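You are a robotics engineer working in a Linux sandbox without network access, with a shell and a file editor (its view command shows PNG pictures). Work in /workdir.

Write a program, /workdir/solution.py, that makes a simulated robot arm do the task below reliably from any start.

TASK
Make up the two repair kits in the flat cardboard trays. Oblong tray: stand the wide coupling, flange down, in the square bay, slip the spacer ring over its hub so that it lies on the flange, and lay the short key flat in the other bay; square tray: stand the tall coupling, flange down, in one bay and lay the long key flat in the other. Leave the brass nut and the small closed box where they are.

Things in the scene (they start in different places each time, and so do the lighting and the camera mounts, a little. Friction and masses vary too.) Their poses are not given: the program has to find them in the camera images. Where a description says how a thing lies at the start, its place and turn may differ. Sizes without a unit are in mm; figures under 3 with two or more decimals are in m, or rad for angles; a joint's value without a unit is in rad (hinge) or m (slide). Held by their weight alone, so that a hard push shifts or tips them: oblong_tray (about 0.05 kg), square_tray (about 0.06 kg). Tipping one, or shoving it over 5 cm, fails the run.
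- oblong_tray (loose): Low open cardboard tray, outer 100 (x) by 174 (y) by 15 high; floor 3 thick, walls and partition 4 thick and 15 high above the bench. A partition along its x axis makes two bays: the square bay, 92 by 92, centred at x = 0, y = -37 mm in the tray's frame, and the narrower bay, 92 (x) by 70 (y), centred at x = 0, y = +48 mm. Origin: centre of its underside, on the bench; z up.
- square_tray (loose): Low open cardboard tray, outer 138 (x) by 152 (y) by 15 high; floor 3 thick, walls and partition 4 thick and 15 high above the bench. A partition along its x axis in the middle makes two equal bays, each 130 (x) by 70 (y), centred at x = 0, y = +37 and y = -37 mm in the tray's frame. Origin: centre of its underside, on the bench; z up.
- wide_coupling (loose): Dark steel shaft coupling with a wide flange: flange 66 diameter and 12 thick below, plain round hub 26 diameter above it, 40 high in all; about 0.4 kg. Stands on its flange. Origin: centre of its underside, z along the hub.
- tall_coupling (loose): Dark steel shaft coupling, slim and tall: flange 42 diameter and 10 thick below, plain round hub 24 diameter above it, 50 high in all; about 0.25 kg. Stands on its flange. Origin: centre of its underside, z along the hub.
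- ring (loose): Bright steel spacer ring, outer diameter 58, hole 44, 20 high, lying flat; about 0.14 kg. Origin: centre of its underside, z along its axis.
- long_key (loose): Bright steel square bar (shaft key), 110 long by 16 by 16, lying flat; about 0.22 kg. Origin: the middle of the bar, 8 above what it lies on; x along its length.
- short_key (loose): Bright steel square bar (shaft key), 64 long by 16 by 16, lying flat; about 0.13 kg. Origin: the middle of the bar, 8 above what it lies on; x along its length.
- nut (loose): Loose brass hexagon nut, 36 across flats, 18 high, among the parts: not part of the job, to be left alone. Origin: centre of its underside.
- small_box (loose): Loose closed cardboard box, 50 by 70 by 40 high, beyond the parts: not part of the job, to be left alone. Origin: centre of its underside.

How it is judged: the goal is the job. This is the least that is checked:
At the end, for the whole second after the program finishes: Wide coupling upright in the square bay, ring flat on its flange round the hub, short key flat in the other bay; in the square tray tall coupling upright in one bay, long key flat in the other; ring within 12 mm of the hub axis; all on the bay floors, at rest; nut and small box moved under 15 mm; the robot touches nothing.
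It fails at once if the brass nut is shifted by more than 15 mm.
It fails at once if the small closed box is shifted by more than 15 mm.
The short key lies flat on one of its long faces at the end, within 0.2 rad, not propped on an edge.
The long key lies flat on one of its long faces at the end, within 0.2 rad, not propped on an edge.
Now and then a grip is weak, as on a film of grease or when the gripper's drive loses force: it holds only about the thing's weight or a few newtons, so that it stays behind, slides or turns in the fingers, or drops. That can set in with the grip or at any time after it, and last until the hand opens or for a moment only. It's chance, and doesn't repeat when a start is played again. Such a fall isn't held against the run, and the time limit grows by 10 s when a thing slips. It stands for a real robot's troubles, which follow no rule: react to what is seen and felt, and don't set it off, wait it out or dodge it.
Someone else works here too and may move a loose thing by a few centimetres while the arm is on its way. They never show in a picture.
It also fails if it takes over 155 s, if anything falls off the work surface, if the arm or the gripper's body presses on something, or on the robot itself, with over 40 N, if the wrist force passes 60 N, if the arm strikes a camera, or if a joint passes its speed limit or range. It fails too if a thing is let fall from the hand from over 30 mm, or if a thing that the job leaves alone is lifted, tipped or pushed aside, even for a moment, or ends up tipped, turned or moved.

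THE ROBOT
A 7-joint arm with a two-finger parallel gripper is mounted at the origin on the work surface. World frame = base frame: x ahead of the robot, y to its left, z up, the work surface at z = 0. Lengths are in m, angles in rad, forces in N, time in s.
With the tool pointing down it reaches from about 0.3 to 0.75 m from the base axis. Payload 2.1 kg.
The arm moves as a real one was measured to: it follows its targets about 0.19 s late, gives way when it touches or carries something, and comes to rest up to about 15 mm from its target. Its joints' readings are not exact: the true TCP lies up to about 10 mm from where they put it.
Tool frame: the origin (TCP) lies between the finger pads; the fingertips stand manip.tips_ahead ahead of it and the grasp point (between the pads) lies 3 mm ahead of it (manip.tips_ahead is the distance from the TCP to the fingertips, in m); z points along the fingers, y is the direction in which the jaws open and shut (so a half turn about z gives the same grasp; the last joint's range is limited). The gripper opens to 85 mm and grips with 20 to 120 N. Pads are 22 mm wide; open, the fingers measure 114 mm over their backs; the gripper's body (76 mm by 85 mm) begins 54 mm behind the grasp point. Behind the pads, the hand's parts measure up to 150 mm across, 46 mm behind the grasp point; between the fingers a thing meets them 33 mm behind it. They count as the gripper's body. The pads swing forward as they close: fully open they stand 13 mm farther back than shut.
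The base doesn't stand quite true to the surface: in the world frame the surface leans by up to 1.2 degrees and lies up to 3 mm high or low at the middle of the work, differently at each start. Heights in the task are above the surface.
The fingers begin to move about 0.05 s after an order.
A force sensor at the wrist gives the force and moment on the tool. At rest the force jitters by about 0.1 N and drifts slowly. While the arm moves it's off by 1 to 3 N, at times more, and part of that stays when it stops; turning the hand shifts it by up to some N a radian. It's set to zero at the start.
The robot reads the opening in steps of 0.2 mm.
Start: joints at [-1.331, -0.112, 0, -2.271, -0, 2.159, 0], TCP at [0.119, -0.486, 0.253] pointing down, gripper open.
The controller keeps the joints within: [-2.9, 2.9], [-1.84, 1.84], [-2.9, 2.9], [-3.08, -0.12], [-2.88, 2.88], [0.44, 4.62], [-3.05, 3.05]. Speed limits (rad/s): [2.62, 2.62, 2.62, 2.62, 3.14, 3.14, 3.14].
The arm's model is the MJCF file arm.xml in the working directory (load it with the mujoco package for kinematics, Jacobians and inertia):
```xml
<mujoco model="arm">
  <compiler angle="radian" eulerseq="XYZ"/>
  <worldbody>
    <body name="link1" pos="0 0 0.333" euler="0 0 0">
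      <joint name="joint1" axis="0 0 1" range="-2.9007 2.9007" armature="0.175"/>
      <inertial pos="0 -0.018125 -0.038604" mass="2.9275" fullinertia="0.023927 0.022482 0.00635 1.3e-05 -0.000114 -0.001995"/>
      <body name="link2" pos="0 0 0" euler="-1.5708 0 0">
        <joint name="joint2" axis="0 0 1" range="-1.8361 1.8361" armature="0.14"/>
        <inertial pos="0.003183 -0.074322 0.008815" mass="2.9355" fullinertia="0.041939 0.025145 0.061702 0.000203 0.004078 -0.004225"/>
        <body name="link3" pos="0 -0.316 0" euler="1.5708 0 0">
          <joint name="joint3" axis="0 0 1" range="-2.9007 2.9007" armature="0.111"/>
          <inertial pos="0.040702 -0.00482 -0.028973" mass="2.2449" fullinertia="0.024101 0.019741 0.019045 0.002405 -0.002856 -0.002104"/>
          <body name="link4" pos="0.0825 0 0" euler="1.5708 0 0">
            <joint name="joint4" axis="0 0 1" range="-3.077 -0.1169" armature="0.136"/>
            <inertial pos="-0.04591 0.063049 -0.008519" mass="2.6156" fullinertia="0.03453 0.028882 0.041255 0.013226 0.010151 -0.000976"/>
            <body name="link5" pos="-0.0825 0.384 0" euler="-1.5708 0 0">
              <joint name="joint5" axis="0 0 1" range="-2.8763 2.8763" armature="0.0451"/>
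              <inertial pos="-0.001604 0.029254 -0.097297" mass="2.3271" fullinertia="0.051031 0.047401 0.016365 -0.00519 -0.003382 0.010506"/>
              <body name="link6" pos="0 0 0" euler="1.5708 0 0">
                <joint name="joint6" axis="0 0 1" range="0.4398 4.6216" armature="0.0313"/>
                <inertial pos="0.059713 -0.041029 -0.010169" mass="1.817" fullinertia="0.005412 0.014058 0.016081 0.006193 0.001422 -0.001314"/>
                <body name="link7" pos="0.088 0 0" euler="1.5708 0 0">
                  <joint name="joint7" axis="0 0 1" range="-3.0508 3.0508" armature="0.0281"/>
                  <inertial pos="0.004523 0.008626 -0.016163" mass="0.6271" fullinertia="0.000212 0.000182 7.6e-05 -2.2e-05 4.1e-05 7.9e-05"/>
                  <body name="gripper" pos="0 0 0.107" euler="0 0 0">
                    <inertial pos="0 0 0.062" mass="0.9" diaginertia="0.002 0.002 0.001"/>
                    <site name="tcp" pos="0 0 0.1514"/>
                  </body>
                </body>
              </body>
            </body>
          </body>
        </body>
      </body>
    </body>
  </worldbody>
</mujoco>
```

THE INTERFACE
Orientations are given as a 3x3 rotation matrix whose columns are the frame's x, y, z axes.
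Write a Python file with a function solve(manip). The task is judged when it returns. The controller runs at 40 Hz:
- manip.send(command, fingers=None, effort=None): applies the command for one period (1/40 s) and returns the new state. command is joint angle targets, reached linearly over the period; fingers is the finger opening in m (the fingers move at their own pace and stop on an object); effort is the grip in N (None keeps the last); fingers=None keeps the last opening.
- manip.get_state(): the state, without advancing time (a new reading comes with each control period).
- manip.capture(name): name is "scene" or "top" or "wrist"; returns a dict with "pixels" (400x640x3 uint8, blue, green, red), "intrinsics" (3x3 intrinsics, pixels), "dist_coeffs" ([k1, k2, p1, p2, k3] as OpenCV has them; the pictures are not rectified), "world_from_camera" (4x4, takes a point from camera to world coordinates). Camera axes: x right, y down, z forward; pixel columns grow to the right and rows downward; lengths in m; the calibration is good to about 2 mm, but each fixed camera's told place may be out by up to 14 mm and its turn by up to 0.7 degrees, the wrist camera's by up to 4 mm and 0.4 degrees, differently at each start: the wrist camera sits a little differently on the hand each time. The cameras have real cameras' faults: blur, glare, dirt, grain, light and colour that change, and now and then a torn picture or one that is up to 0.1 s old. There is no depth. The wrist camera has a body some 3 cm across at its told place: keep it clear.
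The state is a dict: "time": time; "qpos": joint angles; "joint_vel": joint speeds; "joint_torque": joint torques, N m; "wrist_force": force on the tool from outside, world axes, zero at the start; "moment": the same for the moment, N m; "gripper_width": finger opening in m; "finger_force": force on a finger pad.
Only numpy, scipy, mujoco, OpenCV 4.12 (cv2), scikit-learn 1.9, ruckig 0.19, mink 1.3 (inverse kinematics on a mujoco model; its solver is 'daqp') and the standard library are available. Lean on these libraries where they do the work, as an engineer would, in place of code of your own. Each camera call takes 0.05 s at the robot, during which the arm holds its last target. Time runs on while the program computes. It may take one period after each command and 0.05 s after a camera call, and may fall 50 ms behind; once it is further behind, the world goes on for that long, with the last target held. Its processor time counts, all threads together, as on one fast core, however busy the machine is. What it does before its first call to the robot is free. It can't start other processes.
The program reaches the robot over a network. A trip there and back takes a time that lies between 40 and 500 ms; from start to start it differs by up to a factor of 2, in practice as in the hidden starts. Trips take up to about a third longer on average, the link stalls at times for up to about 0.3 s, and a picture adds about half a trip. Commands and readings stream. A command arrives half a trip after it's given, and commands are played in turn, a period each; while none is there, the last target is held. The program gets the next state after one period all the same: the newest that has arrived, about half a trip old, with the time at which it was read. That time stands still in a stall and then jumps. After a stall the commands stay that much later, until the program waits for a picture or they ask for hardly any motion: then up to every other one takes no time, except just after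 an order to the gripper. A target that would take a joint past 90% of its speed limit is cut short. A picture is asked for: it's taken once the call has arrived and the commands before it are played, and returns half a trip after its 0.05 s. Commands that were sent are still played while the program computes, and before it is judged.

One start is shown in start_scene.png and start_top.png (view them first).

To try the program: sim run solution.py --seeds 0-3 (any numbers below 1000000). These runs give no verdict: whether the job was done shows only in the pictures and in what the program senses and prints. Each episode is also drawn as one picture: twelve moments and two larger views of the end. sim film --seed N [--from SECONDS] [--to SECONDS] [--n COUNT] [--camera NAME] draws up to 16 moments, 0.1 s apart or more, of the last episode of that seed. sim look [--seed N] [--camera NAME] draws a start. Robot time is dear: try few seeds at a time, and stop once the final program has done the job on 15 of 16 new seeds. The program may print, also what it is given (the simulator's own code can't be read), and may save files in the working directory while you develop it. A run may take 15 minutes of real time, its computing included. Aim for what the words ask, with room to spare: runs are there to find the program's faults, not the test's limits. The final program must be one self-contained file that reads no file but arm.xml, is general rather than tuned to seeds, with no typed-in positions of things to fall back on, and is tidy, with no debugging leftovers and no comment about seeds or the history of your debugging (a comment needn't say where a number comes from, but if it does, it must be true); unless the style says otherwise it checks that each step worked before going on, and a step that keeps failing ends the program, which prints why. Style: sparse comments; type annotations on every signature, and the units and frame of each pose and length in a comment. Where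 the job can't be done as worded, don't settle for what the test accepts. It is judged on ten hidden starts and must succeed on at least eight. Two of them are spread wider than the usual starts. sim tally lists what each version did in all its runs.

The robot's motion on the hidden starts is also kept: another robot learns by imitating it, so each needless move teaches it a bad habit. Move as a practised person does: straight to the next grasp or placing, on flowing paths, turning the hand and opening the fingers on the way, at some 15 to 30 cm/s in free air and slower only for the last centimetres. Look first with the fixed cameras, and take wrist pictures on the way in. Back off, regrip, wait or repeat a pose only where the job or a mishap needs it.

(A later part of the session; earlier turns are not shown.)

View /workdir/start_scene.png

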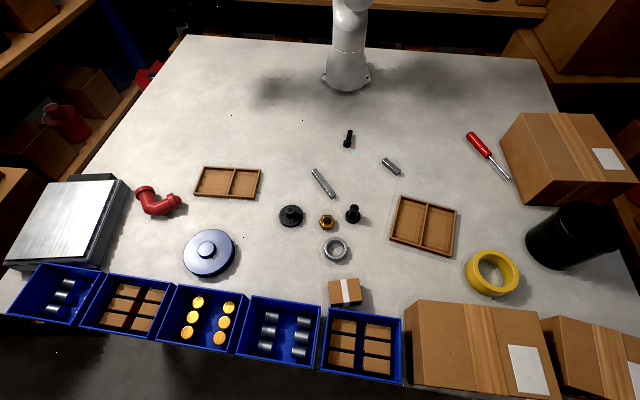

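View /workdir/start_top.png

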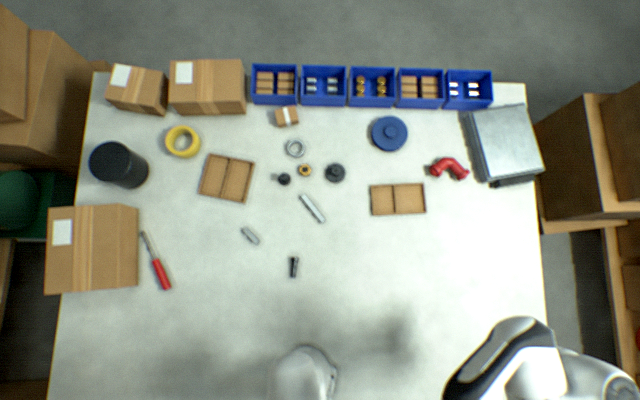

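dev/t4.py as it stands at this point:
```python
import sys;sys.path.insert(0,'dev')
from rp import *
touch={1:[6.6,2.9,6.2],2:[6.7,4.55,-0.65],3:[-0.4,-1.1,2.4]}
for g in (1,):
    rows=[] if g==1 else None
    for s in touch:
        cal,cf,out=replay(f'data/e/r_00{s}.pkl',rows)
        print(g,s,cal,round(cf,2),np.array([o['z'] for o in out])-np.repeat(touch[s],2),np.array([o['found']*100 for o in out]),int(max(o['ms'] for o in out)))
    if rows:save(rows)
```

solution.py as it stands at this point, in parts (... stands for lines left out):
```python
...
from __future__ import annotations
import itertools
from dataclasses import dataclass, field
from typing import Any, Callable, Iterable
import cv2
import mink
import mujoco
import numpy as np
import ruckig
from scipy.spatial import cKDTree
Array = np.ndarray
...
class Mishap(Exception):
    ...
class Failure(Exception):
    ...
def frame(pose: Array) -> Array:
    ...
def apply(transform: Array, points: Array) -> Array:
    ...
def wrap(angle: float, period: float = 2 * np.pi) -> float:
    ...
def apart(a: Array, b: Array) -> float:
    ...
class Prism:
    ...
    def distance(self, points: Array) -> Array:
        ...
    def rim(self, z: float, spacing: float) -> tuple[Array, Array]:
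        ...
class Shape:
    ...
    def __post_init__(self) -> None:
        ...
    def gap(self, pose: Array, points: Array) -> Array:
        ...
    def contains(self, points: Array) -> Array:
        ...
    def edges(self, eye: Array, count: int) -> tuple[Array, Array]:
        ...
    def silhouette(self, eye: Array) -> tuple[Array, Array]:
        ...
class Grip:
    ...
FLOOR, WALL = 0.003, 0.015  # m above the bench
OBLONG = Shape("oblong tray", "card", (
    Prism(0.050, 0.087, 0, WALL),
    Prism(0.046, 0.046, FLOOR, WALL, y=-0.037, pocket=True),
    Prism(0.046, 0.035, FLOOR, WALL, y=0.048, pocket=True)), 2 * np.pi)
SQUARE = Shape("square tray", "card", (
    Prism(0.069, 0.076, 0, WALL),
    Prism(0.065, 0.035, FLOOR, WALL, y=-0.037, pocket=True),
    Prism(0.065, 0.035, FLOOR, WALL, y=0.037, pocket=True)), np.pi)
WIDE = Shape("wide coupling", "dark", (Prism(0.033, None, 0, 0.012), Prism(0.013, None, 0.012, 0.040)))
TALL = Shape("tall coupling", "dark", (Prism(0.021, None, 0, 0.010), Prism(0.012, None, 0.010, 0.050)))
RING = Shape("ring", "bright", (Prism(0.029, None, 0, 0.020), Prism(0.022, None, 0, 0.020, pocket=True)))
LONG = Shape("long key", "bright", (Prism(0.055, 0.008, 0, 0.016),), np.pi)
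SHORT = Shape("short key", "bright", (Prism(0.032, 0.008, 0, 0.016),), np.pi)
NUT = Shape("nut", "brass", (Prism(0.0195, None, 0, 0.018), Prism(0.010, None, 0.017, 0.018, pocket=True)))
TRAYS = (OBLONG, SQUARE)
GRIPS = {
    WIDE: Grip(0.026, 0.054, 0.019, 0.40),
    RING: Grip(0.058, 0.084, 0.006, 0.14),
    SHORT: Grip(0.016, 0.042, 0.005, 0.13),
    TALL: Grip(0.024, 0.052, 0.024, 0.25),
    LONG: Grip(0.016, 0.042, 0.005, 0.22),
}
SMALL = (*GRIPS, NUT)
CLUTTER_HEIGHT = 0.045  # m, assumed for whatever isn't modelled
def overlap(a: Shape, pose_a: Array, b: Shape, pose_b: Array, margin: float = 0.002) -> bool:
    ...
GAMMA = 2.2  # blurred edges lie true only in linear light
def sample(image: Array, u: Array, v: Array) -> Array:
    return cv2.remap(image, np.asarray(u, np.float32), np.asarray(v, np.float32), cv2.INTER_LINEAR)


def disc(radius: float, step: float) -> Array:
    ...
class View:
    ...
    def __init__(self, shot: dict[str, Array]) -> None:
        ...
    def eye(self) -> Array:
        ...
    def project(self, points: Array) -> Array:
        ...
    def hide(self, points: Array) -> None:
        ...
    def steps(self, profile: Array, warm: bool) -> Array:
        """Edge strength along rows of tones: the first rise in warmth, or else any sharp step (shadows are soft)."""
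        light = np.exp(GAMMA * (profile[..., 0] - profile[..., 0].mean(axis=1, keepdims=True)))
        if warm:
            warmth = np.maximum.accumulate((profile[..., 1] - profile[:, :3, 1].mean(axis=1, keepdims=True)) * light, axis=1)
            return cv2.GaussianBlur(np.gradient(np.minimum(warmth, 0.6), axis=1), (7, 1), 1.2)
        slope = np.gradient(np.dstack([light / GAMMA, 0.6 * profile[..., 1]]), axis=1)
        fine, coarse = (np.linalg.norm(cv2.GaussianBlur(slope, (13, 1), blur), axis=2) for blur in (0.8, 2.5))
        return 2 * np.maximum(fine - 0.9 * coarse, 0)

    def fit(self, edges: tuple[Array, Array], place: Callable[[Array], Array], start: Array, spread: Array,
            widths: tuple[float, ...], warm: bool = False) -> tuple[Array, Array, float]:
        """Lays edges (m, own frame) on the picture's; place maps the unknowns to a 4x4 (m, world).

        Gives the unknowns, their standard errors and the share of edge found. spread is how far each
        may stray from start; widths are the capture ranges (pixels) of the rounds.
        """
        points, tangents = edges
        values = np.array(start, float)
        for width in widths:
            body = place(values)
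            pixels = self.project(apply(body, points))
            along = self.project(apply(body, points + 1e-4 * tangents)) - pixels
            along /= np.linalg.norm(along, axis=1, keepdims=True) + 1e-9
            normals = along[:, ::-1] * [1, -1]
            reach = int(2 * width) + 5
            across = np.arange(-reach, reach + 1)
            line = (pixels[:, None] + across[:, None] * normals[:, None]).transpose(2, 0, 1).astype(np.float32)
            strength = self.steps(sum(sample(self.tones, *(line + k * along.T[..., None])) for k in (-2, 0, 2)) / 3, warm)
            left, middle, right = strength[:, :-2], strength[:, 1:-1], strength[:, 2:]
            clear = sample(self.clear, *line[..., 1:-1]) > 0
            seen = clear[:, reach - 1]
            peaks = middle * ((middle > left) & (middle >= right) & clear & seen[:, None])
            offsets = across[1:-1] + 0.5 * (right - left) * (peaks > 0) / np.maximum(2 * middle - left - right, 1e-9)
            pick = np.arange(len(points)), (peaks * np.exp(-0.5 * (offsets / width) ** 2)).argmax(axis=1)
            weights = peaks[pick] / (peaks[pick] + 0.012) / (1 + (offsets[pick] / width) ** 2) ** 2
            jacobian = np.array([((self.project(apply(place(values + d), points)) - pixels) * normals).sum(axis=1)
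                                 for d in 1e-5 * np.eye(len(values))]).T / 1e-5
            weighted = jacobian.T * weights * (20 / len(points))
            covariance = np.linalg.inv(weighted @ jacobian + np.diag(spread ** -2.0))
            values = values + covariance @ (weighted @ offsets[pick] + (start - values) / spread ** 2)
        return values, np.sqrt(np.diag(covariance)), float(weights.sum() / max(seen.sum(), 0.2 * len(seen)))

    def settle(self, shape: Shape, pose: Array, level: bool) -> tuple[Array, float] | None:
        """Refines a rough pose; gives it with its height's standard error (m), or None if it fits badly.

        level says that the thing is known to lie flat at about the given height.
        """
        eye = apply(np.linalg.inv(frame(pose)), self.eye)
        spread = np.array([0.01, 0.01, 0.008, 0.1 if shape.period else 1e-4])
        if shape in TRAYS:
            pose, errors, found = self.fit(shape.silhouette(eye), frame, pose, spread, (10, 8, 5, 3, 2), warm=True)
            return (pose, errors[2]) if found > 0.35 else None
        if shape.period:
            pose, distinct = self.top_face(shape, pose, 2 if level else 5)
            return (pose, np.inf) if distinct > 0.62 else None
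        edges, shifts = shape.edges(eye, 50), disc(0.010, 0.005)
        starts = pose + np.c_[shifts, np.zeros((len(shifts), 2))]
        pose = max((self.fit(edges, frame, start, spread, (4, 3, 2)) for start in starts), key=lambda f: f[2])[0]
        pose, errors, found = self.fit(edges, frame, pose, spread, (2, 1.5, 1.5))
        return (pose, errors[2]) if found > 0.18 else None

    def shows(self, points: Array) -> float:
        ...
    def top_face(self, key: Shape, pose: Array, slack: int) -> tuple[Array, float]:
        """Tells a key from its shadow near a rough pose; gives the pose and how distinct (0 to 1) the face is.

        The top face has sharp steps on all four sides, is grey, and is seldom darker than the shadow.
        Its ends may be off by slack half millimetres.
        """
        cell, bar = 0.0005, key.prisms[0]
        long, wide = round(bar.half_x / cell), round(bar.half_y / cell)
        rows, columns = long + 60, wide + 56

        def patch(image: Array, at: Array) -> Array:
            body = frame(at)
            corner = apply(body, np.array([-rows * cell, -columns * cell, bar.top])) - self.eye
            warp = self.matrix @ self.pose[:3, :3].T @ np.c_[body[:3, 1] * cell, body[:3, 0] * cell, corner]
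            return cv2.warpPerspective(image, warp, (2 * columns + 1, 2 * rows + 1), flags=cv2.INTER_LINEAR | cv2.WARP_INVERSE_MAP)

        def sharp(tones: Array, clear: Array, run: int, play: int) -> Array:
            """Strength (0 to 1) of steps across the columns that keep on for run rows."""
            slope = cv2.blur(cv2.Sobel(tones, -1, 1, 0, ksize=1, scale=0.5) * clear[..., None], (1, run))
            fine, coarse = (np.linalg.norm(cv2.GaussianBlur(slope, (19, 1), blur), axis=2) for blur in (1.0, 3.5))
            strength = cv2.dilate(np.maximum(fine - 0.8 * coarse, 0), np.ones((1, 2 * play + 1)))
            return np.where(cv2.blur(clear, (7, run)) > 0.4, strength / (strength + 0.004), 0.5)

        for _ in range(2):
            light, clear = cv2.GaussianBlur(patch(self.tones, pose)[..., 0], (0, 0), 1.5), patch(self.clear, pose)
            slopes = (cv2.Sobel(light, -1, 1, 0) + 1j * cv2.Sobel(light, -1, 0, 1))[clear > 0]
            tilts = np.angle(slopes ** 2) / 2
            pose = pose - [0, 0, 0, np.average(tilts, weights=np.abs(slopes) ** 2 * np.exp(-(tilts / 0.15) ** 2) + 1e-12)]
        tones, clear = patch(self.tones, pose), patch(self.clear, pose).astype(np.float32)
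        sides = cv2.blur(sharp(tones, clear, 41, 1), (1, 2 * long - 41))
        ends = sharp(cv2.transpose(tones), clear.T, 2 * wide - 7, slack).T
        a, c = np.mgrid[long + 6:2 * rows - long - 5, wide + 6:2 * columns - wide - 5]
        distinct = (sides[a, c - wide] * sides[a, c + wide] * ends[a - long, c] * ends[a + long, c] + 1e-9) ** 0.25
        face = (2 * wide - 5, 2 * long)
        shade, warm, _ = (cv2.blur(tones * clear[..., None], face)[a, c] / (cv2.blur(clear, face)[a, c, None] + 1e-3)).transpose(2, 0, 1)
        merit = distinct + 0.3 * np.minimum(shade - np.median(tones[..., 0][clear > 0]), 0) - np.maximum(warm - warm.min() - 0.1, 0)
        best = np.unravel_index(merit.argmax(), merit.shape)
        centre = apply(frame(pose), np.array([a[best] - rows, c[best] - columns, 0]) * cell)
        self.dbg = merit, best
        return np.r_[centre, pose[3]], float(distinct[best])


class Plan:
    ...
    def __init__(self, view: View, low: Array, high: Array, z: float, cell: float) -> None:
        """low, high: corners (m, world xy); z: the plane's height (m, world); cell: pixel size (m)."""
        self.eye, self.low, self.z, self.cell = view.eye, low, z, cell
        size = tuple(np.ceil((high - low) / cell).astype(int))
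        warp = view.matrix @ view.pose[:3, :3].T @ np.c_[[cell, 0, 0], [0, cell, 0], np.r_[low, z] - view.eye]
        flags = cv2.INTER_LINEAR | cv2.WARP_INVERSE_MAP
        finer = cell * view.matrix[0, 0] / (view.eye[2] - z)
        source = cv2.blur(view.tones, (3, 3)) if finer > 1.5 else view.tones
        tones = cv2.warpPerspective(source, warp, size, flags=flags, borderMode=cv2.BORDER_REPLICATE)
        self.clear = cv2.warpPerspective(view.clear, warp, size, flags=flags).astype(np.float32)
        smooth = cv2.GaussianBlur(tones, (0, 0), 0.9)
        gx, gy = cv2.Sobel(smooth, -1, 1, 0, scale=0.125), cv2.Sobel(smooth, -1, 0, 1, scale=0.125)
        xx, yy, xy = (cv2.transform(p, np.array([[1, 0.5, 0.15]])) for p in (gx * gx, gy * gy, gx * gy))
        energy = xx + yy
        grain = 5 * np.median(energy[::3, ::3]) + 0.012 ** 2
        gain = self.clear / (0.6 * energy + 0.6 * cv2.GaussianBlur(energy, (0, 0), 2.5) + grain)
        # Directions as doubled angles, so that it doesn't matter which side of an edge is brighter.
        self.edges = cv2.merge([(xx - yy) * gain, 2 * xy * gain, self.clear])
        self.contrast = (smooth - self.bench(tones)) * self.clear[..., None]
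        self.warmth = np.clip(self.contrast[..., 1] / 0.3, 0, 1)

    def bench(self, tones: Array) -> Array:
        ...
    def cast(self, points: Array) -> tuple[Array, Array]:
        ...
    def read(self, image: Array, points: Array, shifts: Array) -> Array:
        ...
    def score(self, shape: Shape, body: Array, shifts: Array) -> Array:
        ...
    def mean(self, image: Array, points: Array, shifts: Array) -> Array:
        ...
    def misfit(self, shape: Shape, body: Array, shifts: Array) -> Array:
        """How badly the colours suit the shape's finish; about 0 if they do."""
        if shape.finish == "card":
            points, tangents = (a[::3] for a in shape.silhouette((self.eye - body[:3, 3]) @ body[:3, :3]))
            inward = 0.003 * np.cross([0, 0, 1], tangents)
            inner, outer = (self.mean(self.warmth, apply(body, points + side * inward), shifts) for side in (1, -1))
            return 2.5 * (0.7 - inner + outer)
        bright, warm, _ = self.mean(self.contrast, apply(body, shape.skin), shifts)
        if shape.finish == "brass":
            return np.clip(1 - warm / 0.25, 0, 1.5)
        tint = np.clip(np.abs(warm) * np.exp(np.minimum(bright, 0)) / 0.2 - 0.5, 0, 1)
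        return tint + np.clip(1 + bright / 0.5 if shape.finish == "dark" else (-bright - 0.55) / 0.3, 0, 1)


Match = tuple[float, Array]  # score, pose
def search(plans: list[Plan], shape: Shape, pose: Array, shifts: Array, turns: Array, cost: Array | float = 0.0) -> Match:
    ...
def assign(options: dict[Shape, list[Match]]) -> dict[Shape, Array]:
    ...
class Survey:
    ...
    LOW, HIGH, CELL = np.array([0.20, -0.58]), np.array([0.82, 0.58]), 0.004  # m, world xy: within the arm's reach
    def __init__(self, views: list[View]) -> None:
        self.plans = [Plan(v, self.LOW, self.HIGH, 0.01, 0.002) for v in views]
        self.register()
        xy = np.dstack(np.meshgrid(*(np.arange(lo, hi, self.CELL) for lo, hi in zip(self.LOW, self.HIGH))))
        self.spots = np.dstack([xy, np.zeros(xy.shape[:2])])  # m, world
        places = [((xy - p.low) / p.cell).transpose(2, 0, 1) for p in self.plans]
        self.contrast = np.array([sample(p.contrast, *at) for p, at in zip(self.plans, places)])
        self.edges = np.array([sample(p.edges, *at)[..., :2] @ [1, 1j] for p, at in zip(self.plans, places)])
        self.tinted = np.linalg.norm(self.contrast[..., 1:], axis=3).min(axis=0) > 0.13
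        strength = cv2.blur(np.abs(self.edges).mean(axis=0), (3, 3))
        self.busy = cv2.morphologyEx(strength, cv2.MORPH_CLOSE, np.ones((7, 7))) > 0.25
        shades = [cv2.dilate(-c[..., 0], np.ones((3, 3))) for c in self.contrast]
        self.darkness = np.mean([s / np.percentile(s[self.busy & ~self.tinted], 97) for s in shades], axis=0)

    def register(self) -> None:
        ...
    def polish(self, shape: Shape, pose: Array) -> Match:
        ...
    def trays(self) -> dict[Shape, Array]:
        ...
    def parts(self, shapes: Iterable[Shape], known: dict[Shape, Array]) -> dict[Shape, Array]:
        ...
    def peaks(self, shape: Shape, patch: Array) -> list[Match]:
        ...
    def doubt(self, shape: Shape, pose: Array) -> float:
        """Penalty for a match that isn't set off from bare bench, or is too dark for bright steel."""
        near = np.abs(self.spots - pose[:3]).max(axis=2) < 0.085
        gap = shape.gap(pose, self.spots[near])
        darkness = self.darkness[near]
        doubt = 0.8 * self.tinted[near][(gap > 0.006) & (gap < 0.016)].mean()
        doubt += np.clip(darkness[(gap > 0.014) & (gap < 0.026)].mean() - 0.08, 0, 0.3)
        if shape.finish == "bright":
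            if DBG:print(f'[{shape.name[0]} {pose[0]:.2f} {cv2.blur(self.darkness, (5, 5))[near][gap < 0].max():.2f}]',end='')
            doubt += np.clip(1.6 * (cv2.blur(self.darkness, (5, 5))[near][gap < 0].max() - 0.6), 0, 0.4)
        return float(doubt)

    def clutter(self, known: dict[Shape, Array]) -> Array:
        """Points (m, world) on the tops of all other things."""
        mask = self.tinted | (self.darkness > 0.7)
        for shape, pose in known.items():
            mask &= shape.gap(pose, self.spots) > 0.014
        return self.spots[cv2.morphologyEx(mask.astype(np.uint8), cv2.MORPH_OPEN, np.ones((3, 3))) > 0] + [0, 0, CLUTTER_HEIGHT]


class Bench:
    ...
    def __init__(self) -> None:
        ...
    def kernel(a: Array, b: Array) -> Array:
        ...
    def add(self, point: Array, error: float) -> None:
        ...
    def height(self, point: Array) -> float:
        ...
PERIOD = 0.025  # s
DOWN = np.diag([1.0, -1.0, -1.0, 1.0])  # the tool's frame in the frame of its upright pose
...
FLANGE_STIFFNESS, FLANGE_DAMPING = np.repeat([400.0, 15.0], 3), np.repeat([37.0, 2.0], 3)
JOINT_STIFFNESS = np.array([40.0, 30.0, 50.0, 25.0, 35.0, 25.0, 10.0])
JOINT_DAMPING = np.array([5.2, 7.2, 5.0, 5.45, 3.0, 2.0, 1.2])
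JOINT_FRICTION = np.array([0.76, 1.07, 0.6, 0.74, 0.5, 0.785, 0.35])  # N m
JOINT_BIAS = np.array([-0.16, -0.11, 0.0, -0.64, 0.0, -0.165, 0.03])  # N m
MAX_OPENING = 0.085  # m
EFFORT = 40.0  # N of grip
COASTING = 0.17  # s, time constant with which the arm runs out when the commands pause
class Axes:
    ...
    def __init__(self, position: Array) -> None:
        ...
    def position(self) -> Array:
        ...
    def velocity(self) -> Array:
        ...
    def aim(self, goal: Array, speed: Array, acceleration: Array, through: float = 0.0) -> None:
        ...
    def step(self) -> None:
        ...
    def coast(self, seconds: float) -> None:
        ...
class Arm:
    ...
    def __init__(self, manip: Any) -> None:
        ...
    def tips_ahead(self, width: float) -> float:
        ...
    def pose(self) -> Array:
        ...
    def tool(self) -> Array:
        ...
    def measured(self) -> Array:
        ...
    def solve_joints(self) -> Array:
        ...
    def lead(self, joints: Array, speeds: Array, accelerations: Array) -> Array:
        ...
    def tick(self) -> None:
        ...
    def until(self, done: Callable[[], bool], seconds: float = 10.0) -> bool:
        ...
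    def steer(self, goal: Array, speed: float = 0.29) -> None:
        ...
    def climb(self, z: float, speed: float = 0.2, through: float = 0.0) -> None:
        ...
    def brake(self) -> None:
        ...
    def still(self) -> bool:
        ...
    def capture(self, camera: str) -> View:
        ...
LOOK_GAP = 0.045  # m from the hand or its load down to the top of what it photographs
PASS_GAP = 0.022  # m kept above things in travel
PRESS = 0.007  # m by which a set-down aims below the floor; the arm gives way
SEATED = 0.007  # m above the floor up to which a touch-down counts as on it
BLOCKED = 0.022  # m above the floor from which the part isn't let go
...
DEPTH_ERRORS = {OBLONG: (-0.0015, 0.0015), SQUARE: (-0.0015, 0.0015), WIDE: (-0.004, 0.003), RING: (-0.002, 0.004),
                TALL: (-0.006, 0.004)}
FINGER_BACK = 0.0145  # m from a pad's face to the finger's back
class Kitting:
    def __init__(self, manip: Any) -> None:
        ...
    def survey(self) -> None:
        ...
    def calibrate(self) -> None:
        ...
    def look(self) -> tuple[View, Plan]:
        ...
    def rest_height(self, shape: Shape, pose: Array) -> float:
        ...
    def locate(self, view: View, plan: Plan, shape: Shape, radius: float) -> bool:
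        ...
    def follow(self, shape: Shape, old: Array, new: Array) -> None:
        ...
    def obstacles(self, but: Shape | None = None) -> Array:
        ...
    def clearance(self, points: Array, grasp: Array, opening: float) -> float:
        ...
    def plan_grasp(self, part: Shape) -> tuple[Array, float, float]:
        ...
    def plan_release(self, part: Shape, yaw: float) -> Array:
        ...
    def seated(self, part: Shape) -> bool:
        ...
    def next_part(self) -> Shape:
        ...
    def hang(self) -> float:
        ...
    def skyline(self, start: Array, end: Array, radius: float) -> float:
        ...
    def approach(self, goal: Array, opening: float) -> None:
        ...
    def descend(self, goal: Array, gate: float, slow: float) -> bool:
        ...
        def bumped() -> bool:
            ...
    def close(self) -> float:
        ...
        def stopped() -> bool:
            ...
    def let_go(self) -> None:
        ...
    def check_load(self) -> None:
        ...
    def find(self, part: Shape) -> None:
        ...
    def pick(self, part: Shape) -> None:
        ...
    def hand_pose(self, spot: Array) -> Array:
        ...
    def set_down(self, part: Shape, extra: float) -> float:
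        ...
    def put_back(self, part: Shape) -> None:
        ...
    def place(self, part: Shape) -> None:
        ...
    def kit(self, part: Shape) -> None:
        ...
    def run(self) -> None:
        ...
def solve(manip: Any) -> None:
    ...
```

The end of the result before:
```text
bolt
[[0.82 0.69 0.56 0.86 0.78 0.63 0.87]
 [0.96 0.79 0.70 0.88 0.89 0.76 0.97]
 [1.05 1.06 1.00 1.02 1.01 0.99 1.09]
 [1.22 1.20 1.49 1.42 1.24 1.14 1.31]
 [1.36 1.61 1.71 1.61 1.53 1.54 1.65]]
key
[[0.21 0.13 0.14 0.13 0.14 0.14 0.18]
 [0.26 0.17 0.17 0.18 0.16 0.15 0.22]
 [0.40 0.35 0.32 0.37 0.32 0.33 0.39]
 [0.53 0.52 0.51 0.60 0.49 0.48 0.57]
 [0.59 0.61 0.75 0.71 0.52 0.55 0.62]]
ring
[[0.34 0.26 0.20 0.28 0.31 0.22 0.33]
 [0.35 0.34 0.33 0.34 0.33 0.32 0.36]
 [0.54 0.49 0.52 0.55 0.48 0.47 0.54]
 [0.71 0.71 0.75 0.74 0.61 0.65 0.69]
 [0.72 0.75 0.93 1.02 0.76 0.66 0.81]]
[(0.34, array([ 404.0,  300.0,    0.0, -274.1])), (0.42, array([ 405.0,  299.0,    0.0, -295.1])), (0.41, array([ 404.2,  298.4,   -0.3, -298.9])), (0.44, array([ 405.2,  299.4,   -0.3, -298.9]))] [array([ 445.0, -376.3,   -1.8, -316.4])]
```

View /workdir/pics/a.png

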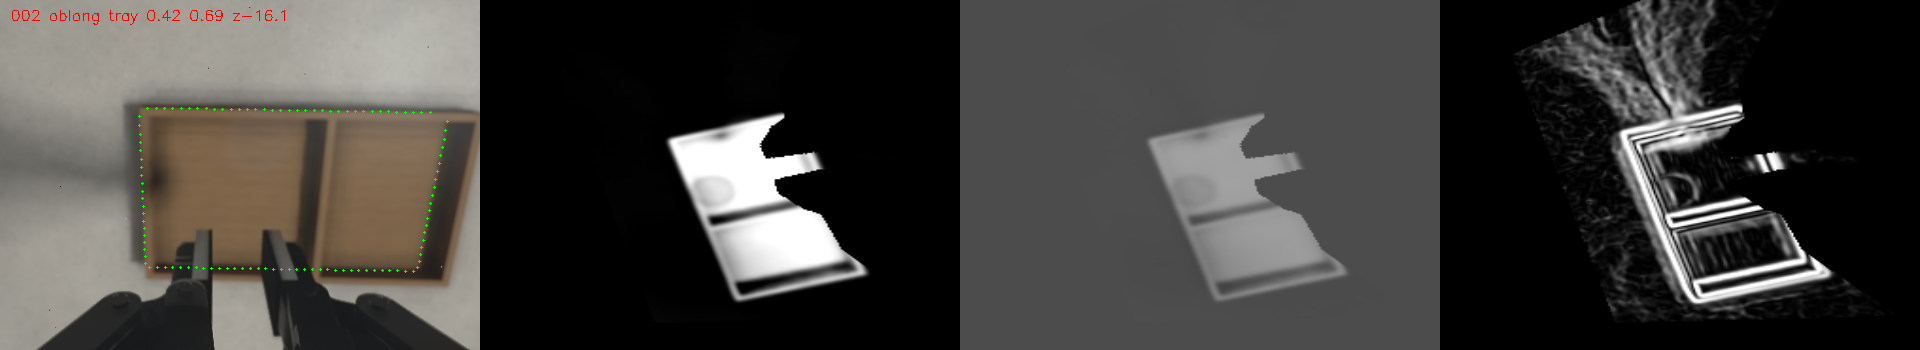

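```bash
cd /workdir; cat > /tmp/e3.py <<'E'
exec(open('dev/ed.py').read())
rep("self.warmth = np.clip(self.contrast[..., 1] / 0.3, 0, 1)","self.warmth = cv2.morphologyEx(np.clip(self.contrast[..., 1] / 0.25, 0, 1), cv2.MORPH_CLOSE, np.ones((9, 9)))")
rep("profile[:, :3, 1].mean(axis=1, keepdims=True)) * light","np.percentile(profile[:, 0, 1], 50)) * light")
rep("reach = int(2 * width) + 5","reach = 32 if warm else int(2 * width) + 5")
rep("sum(sample(self.tones, *(line + k * along.T[..., None])) for k in (-2, 0, 2)) / 3, warm)","sum(sample(self.tones, *(line + k * along.T[..., None])) for k in (-2, 0, 2)) / 3, warm)")
rep("np.asarray(v, np.float32), cv2.INTER_LINEAR)","np.asarray(v, np.float32), cv2.INTER_LINEAR, borderMode=cv2.BORDER_REPLICATE)")
rep("        self.edges = cv2.merge(","        self.edges = cv2.merge(")
rep("        self.clear = cv2.warpPerspective(view.clear, warp, size, flags=flags).astype(np.float32)\n","        self.clear = cv2.warpPerspective(view.clear, warp, size, flags=flags).astype(np.float32)\n        self.clear[[0, -1]] = self.clear[:, [0, -1]] = 0\n")
rep("shades = [cv2.dilate(-c[..., 0], np.ones((3, 3))) for c in self.contrast]\n        self.darkness = np.mean([s / np.percentile(s[self.busy & ~self.tinted], 97) for s in shades], axis=0)",
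"shades = [s / np.percentile(s[self.busy & ~self.tinted], 97) for s in -self.contrast[..., 0]]\n        self.darkness = cv2.blur(np.mean(shades, axis=0), (5, 5))  # about 1 on dark steel")
span('        if shape.finish == "bright":\n            if DBG','        return float(doubt)','''        if shape.period:
            doubt += np.clip(2 * (darkness[gap < 0].max() - 0.55), 0, 0.4)
''')
rep("(gap > 0.014) & (gap < 0.026)","(gap > 0.018) & (gap < 0.028)")
rep("is too dark for bright steel","is too dark for a key")
rep("self.darkness > 0.7","self.darkness > 0.55")
rep("DBG=0\n","")
rep("return 2.5 * (0.7 - inner + outer)","return 2.5 * (0.6 - inner + outer)")
rep("        return np.r_[centre, pose[3]], float(distinct[best])","        return np.r_[centre, pose[3]], float(merit[best])")
rep("distinct > 0.62","distinct > 0.58")
done()
E
python /tmp/e3.py; export OMP_NUM_THREADS=1; python dev/t4.py; python dev/rp.py tray data/old/* | cut -c 30-;  python dev/t2.py; python dev/t2.py 'data/l/*'
```

View /workdir/pics/a.png

```text
1 1 [-3.4 -3.8  0.5] 0.7 [-1.4 -1.4 -4.7 -5.7 -0.9 -1.1] [73.9 71.1 48.6 47.5 78.0 80.4] 53
1 2 [-4.9 -0.7 -0.4] 0.7 [ 1.5  1.5 -5.4 -5.0 -1.0 -1.1] [65.4 67.0 51.6 49.2 68.7 69.7] 48
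1 3 [-1.5 -1.1  1.4] 0.74 [-4.9 -2.1 -3.1 -3.4 -2.1 -2.6] [69.2 69.9 57.6 55.6 64.3 60.5] 44
  0.9] 0.69 | oblo 1 s0.63 f0.73 z10.6 61ms | oblo 1 s0.63 f0.76 z10.9 52ms | oblo 1 s0.61 f0.68 z7.3 49ms | squa 1 s1.02 f0.77 z2.7 51ms | squa 1 s0.94 f0.76 z4.6 52ms
  0.5] 0.7 | oblo 1 s0.87 f0.74 z5.2 51ms | oblo 1 s0.86 f0.71 z5.2 50ms | squa 1 s0.76 f0.78 z5.3 51ms | squa 1 s0.78 f0.80 z5.1 50ms
 -0.4] 0.7 | oblo 1 s0.76 f0.69 z7.5 48ms | oblo 1 s0.84 f0.70 z8.3 49ms | oblo 1 s0.91 f0.68 z5.0 53ms | squa 1 s0.93 f0.74 z-2.3 49ms | squa 1 s0.98 f0.68 z-1.8 50ms
  1.4] 0.74 | oblo 1 s0.92 f0.70 z-1.4 51ms | oblo 1 s0.85 f0.68 z-4.3 49ms
 -3.2] 0.71 | oblo 1 s1.09 f0.73 z5.3 53ms | oblo 1 s1.07 f0.71 z5.4 49ms | oblo 1 s1.02 f0.64 z6.4 48ms | squa 1 s0.98 f0.73 z5.8 50ms | squa 1 s1.05 f0.74 z5.8 51ms
 -2.1] 0.75 | oblo 1 s1.06 f0.78 z-2.9 50ms | oblo 1 s1.06 f0.75 z-3.0 48ms | oblo 1 s1.09 f0.72 z-1.3 50ms | squa 1 s1.03 f0.78 z6.7 50ms | squa 1 s1.00 f0.73 z7.6 49ms | squa 1 s1.00 f0.75 z7.7 32ms | squa 1 s0.97 f0.70 z7.3 49ms
000 0.86  oblo 0.47/0.08 squa 0.75/0.05 wide 0.74/-0.57 ring 0.64/-0.74 shor 0.63/0.31 tall 0.75/0.33 long 0.53/0.27 nut 0.76/0.23
001 0.91  oblo 0.94/0.28 squa 0.94/0.22 wide 0.84/0.00 ring 0.64/0.00 shor 0.66/0.30 tall 0.69/0.00 long 0.71/0.17 nut 0.84/0.11
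002 0.83  oblo 0.78/0.01 squa 0.85/-0.16 wide 0.72/0.00 ring 0.57/0.00 shor 0.61/0.11 tall 0.65/0.00 long 0.62/0.21 nut 0.79/-0.03
003 1.09  oblo 0.98/0.10 squa 0.85/0.09 wide 0.67/0.00 ring 0.65/0.00 shor 0.58/0.22 tall 0.59/0.32 long 0.65/0.27 nut 0.83/0.00
004 1.14  oblo 0.74/0.15 squa 0.77/0.13 wide 0.74/0.00 ring 0.62/-0.59 shor 0.60/0.22 tall 0.77/0.00 long 0.61/0.15 nut 0.83/0.03
005 0.79  oblo 0.84/0.04 squa 0.66/-0.01 wide 0.81/0.00 ring 0.59/0.00 shor 0.59/0.31 tall 0.81/0.00 long 0.60/0.19 nut 0.85/0.21
006 0.75  oblo 0.79/0.12 squa 0.70/0.10 wide 0.77/0.00 ring 0.44/0.00 shor 0.45/0.42 tall 0.73/0.00 long 0.42/0.04 nut 0.77/0.13
007 0.96  oblo 0.83/0.18 squa 0.65/0.03 wide 0.78/0.00 ring 0.57/0.00 shor 0.50/0.32 tall 0.76/0.00 long 0.69/0.19 nut 0.83/-0.51
008 1.00  oblo 0.98/0.21 squa 0.92/0.25 wide 0.84/-0.43 ring 0.56/-0.56 shor 0.53/0.38 tall 0.79/0.26 long 0.61/0.13 nut 0.86/-0.34
009 0.77  oblo 0.78/0.01 squa 0.69/0.04 wide 0.71/0.00 ring 0.58/-0.70 shor 0.51/0.24 tall 0.76/0.00 long 0.60/0.32 nut 0.76/0.18
010 0.88  oblo 0.71/0.17 squa 0.91/0.16 wide 0.81/0.13 ring 0.67/0.00 shor 0.66/0.31 tall 0.77/0.00 long 0.59/0.21 nut 0.81/0.17
011 0.92  oblo 0.62/0.14 squa 0.69/0.19 wide 0.80/0.00 ring 0.59/0.00 shor 0.62/0.22 tall 0.78/0.00 long 0.61/0.32 nut 0.87/-0.08
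012 0.84  oblo 0.92/0.21 squa 0.95/0.18 wide 0.84/0.00 ring 0.60/0.00 shor 0.58/0.17 tall 0.74/0.33 long 0.57/0.20 nut 0.79/0.30
013 0.79  oblo 0.83/0.03 squa 0.70/0.04 wide 0.73/0.00 ring 0.60/-0.60 shor 0.60/0.08 tall 0.74/0.36 long 0.64/-0.08 nut 0.82/0.06
014 0.86  oblo 0.75/0.07 squa 0.79/0.09 wide 0.76/0.00 ring 0.60/0.00 shor 0.63/0.34 tall 0.80/0.00 long 0.63/0.14 nut 0.83/0.07
015 0.83  oblo 0.82/0.20 squa 0.94/0.20 wide 0.77/0.00 ring 0.61/-0.67 shor 0.67/0.21 tall 0.75/0.00 long 0.72/0.03 nut 0.86/0.16
016 0.79  oblo 0.86/0.18 squa 0.85/0.18 wide 0.76/0.00 ring 0.57/0.00 shor 0.60/0.13 tall 0.74/0.30 long 0.57/0.04 nut 0.79/0.11
017 0.91  oblo 0.87/0.13 squa 0.98/0.11 wide 0.86/0.20 ring 0.61/-0.50 shor 0.69/0.35 tall 0.75/0.00 long 0.63/0.24 nut 0.80/0.23
018 0.93  oblo 0.78/0.14 squa 0.86/0.13 wide 0.77/0.00 ring 0.58/0.00 shor 0.57/0.12 tall 0.76/0.00 long 0.49/0.04 nut 0.84/-0.15
019 0.86  oblo 0.93/0.15 squa 0.92/0.13 wide 0.81/-0.55 ring 0.57/-0.51 shor 0.58/0.24 tall 0.75/0.34 long 0.67/0.11 nut 0.82/0.23
020 1.07  oblo 0.57/-0.14 squa 0.51/-0.12 wide 0.84/-0.60 ring 0.57/0.00 shor 0.67/0.06 tall 0.78/0.33 long 0.50/0.10 nut 0.87/-0.08
021 0.85  oblo 0.80/0.14 squa 0.71/0.17 wide 0.75/-0.12 ring 0.68/-0.52 shor 0.70/0.31 tall 0.74/-0.20 long 0.75/0.24 nut 0.72/0.06
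022 0.94  oblo 0.82/0.19 squa 0.84/0.16 wide 0.64/0.00 ring 0.64/0.00 shor 0.54/0.43 tall 0.65/0.00 long 0.77/0.46 nut 0.85/-0.60
023 0.97  oblo 0.72/0.09 squa 0.75/0.13 wide 0.80/-0.05 ring 0.57/-0.59 shor 0.50/0.02 tall 0.76/0.00 long 0.68/0.12 nut 0.82/0.09
r_0 0.74  oblo 0.79/0.13 squa 0.67/0.13 wide 0.75/0.00 ring 0.43/0.00 shor 0.45/0.26 tall 0.72/0.00 long 0.39/0.03 nut 0.76/0.09
r_0 0.93  oblo 0.84/0.16 squa 0.65/0.02 wide 0.76/0.00 ring 0.58/0.00 shor 0.50/0.33 tall 0.76/0.00 long 0.70/0.18 nut 0.83/-0.49
r_0 0.94  oblo 0.98/0.24 squa 0.92/0.24 wide 0.84/0.00 ring 0.56/-0.56 shor 0.53/0.33 tall 0.79/0.26 long 0.61/0.11 nut 0.85/0.00
r_0 0.76  oblo 0.78/0.00 squa 0.68/0.01 wide 0.69/0.00 ring 0.60/-0.72 shor 0.55/0.24 tall 0.76/0.00 long 0.64/0.33 nut 0.79/0.20
r_0 0.84  oblo 0.71/0.17 squa 0.93/0.16 wide 0.81/0.12 ring 0.67/0.00 shor 0.67/0.32 tall 0.77/0.00 long 0.59/0.21 nut 0.81/0.14
r_0 0.89  oblo 0.63/0.16 squa 0.74/0.19 wide 0.81/0.00 ring 0.61/0.00 shor 0.59/0.28 tall 0.80/0.00 long 0.63/0.31 nut 0.88/-0.07
r_0 0.83  oblo 0.92/0.20 squa 0.94/0.19 wide 0.84/0.00 ring 0.59/0.00 shor 0.57/0.19 tall 0.73/0.33 long 0.58/0.11 nut 0.79/0.29
r_0 0.80  oblo 0.82/0.06 squa 0.69/0.08 wide 0.74/0.00 ring 0.61/-0.67 shor 0.58/0.11 tall 0.74/0.38 long 0.62/0.14 nut 0.82/0.07
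r_0 0.86  oblo 0.73/0.09 squa 0.81/0.09 wide 0.77/0.00 ring 0.61/0.00 shor 0.62/0.26 tall 0.81/0.00 long 0.64/0.17 nut 0.82/0.08
r_0 0.80  oblo 0.81/0.19 squa 0.94/0.20 wide 0.76/0.00 ring 0.61/-0.68 shor 0.67/0.22 tall 0.75/0.00 long 0.71/0.05 nut 0.86/0.16
r_0 0.75  oblo 0.84/0.17 squa 0.86/0.17 wide 0.76/0.00 ring 0.60/-0.64 shor 0.59/0.18 tall 0.75/0.29 long 0.56/-0.02 nut 0.79/0.10
r_0 0.89  oblo 0.88/0.14 squa 0.97/0.13 wide 0.87/0.21 ring 0.61/-0.50 shor 0.69/0.35 tall 0.74/0.00 long 0.62/0.28 nut 0.80/0.23
r_0 0.92  oblo 0.79/0.14 squa 0.87/0.12 wide 0.78/0.00 ring 0.58/0.00 shor 0.56/0.01 tall 0.76/0.00 long 0.50/0.04 nut 0.84/-0.15
r_0 0.91  oblo 0.94/0.15 squa 0.92/0.16 wide 0.81/-0.54 ring 0.57/-0.50 shor 0.58/0.24 tall 0.75/0.34 long 0.68/0.10 nut 0.83/0.29
r_0 1.07  oblo 0.59/-0.12 squa 0.50/-0.09 wide 0.82/-0.57 ring 0.59/0.00 shor 0.69/0.09 tall 0.77/0.00 long 0.52/0.26 nut 0.87/-0.14
r_0 0.86  oblo 0.78/0.15 squa 0.73/0.17 wide 0.75/-0.13 ring 0.67/-0.52 shor 0.70/0.33 tall 0.74/-0.18 long 0.74/0.23 nut 0.72/0.08
r_0 1.00  oblo 0.81/0.19 squa 0.84/0.21 wide 0.64/0.00 ring 0.64/0.00 shor 0.55/0.46 tall 0.63/0.00 long 0.75/0.49 nut 0.85/-0.65
r_0 1.02  oblo 0.72/0.09 squa 0.73/0.11 wide 0.80/-0.06 ring 0.57/-0.59 tall 0.75/0.00 long 0.68/0.05 nut 0.82/0.09
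```

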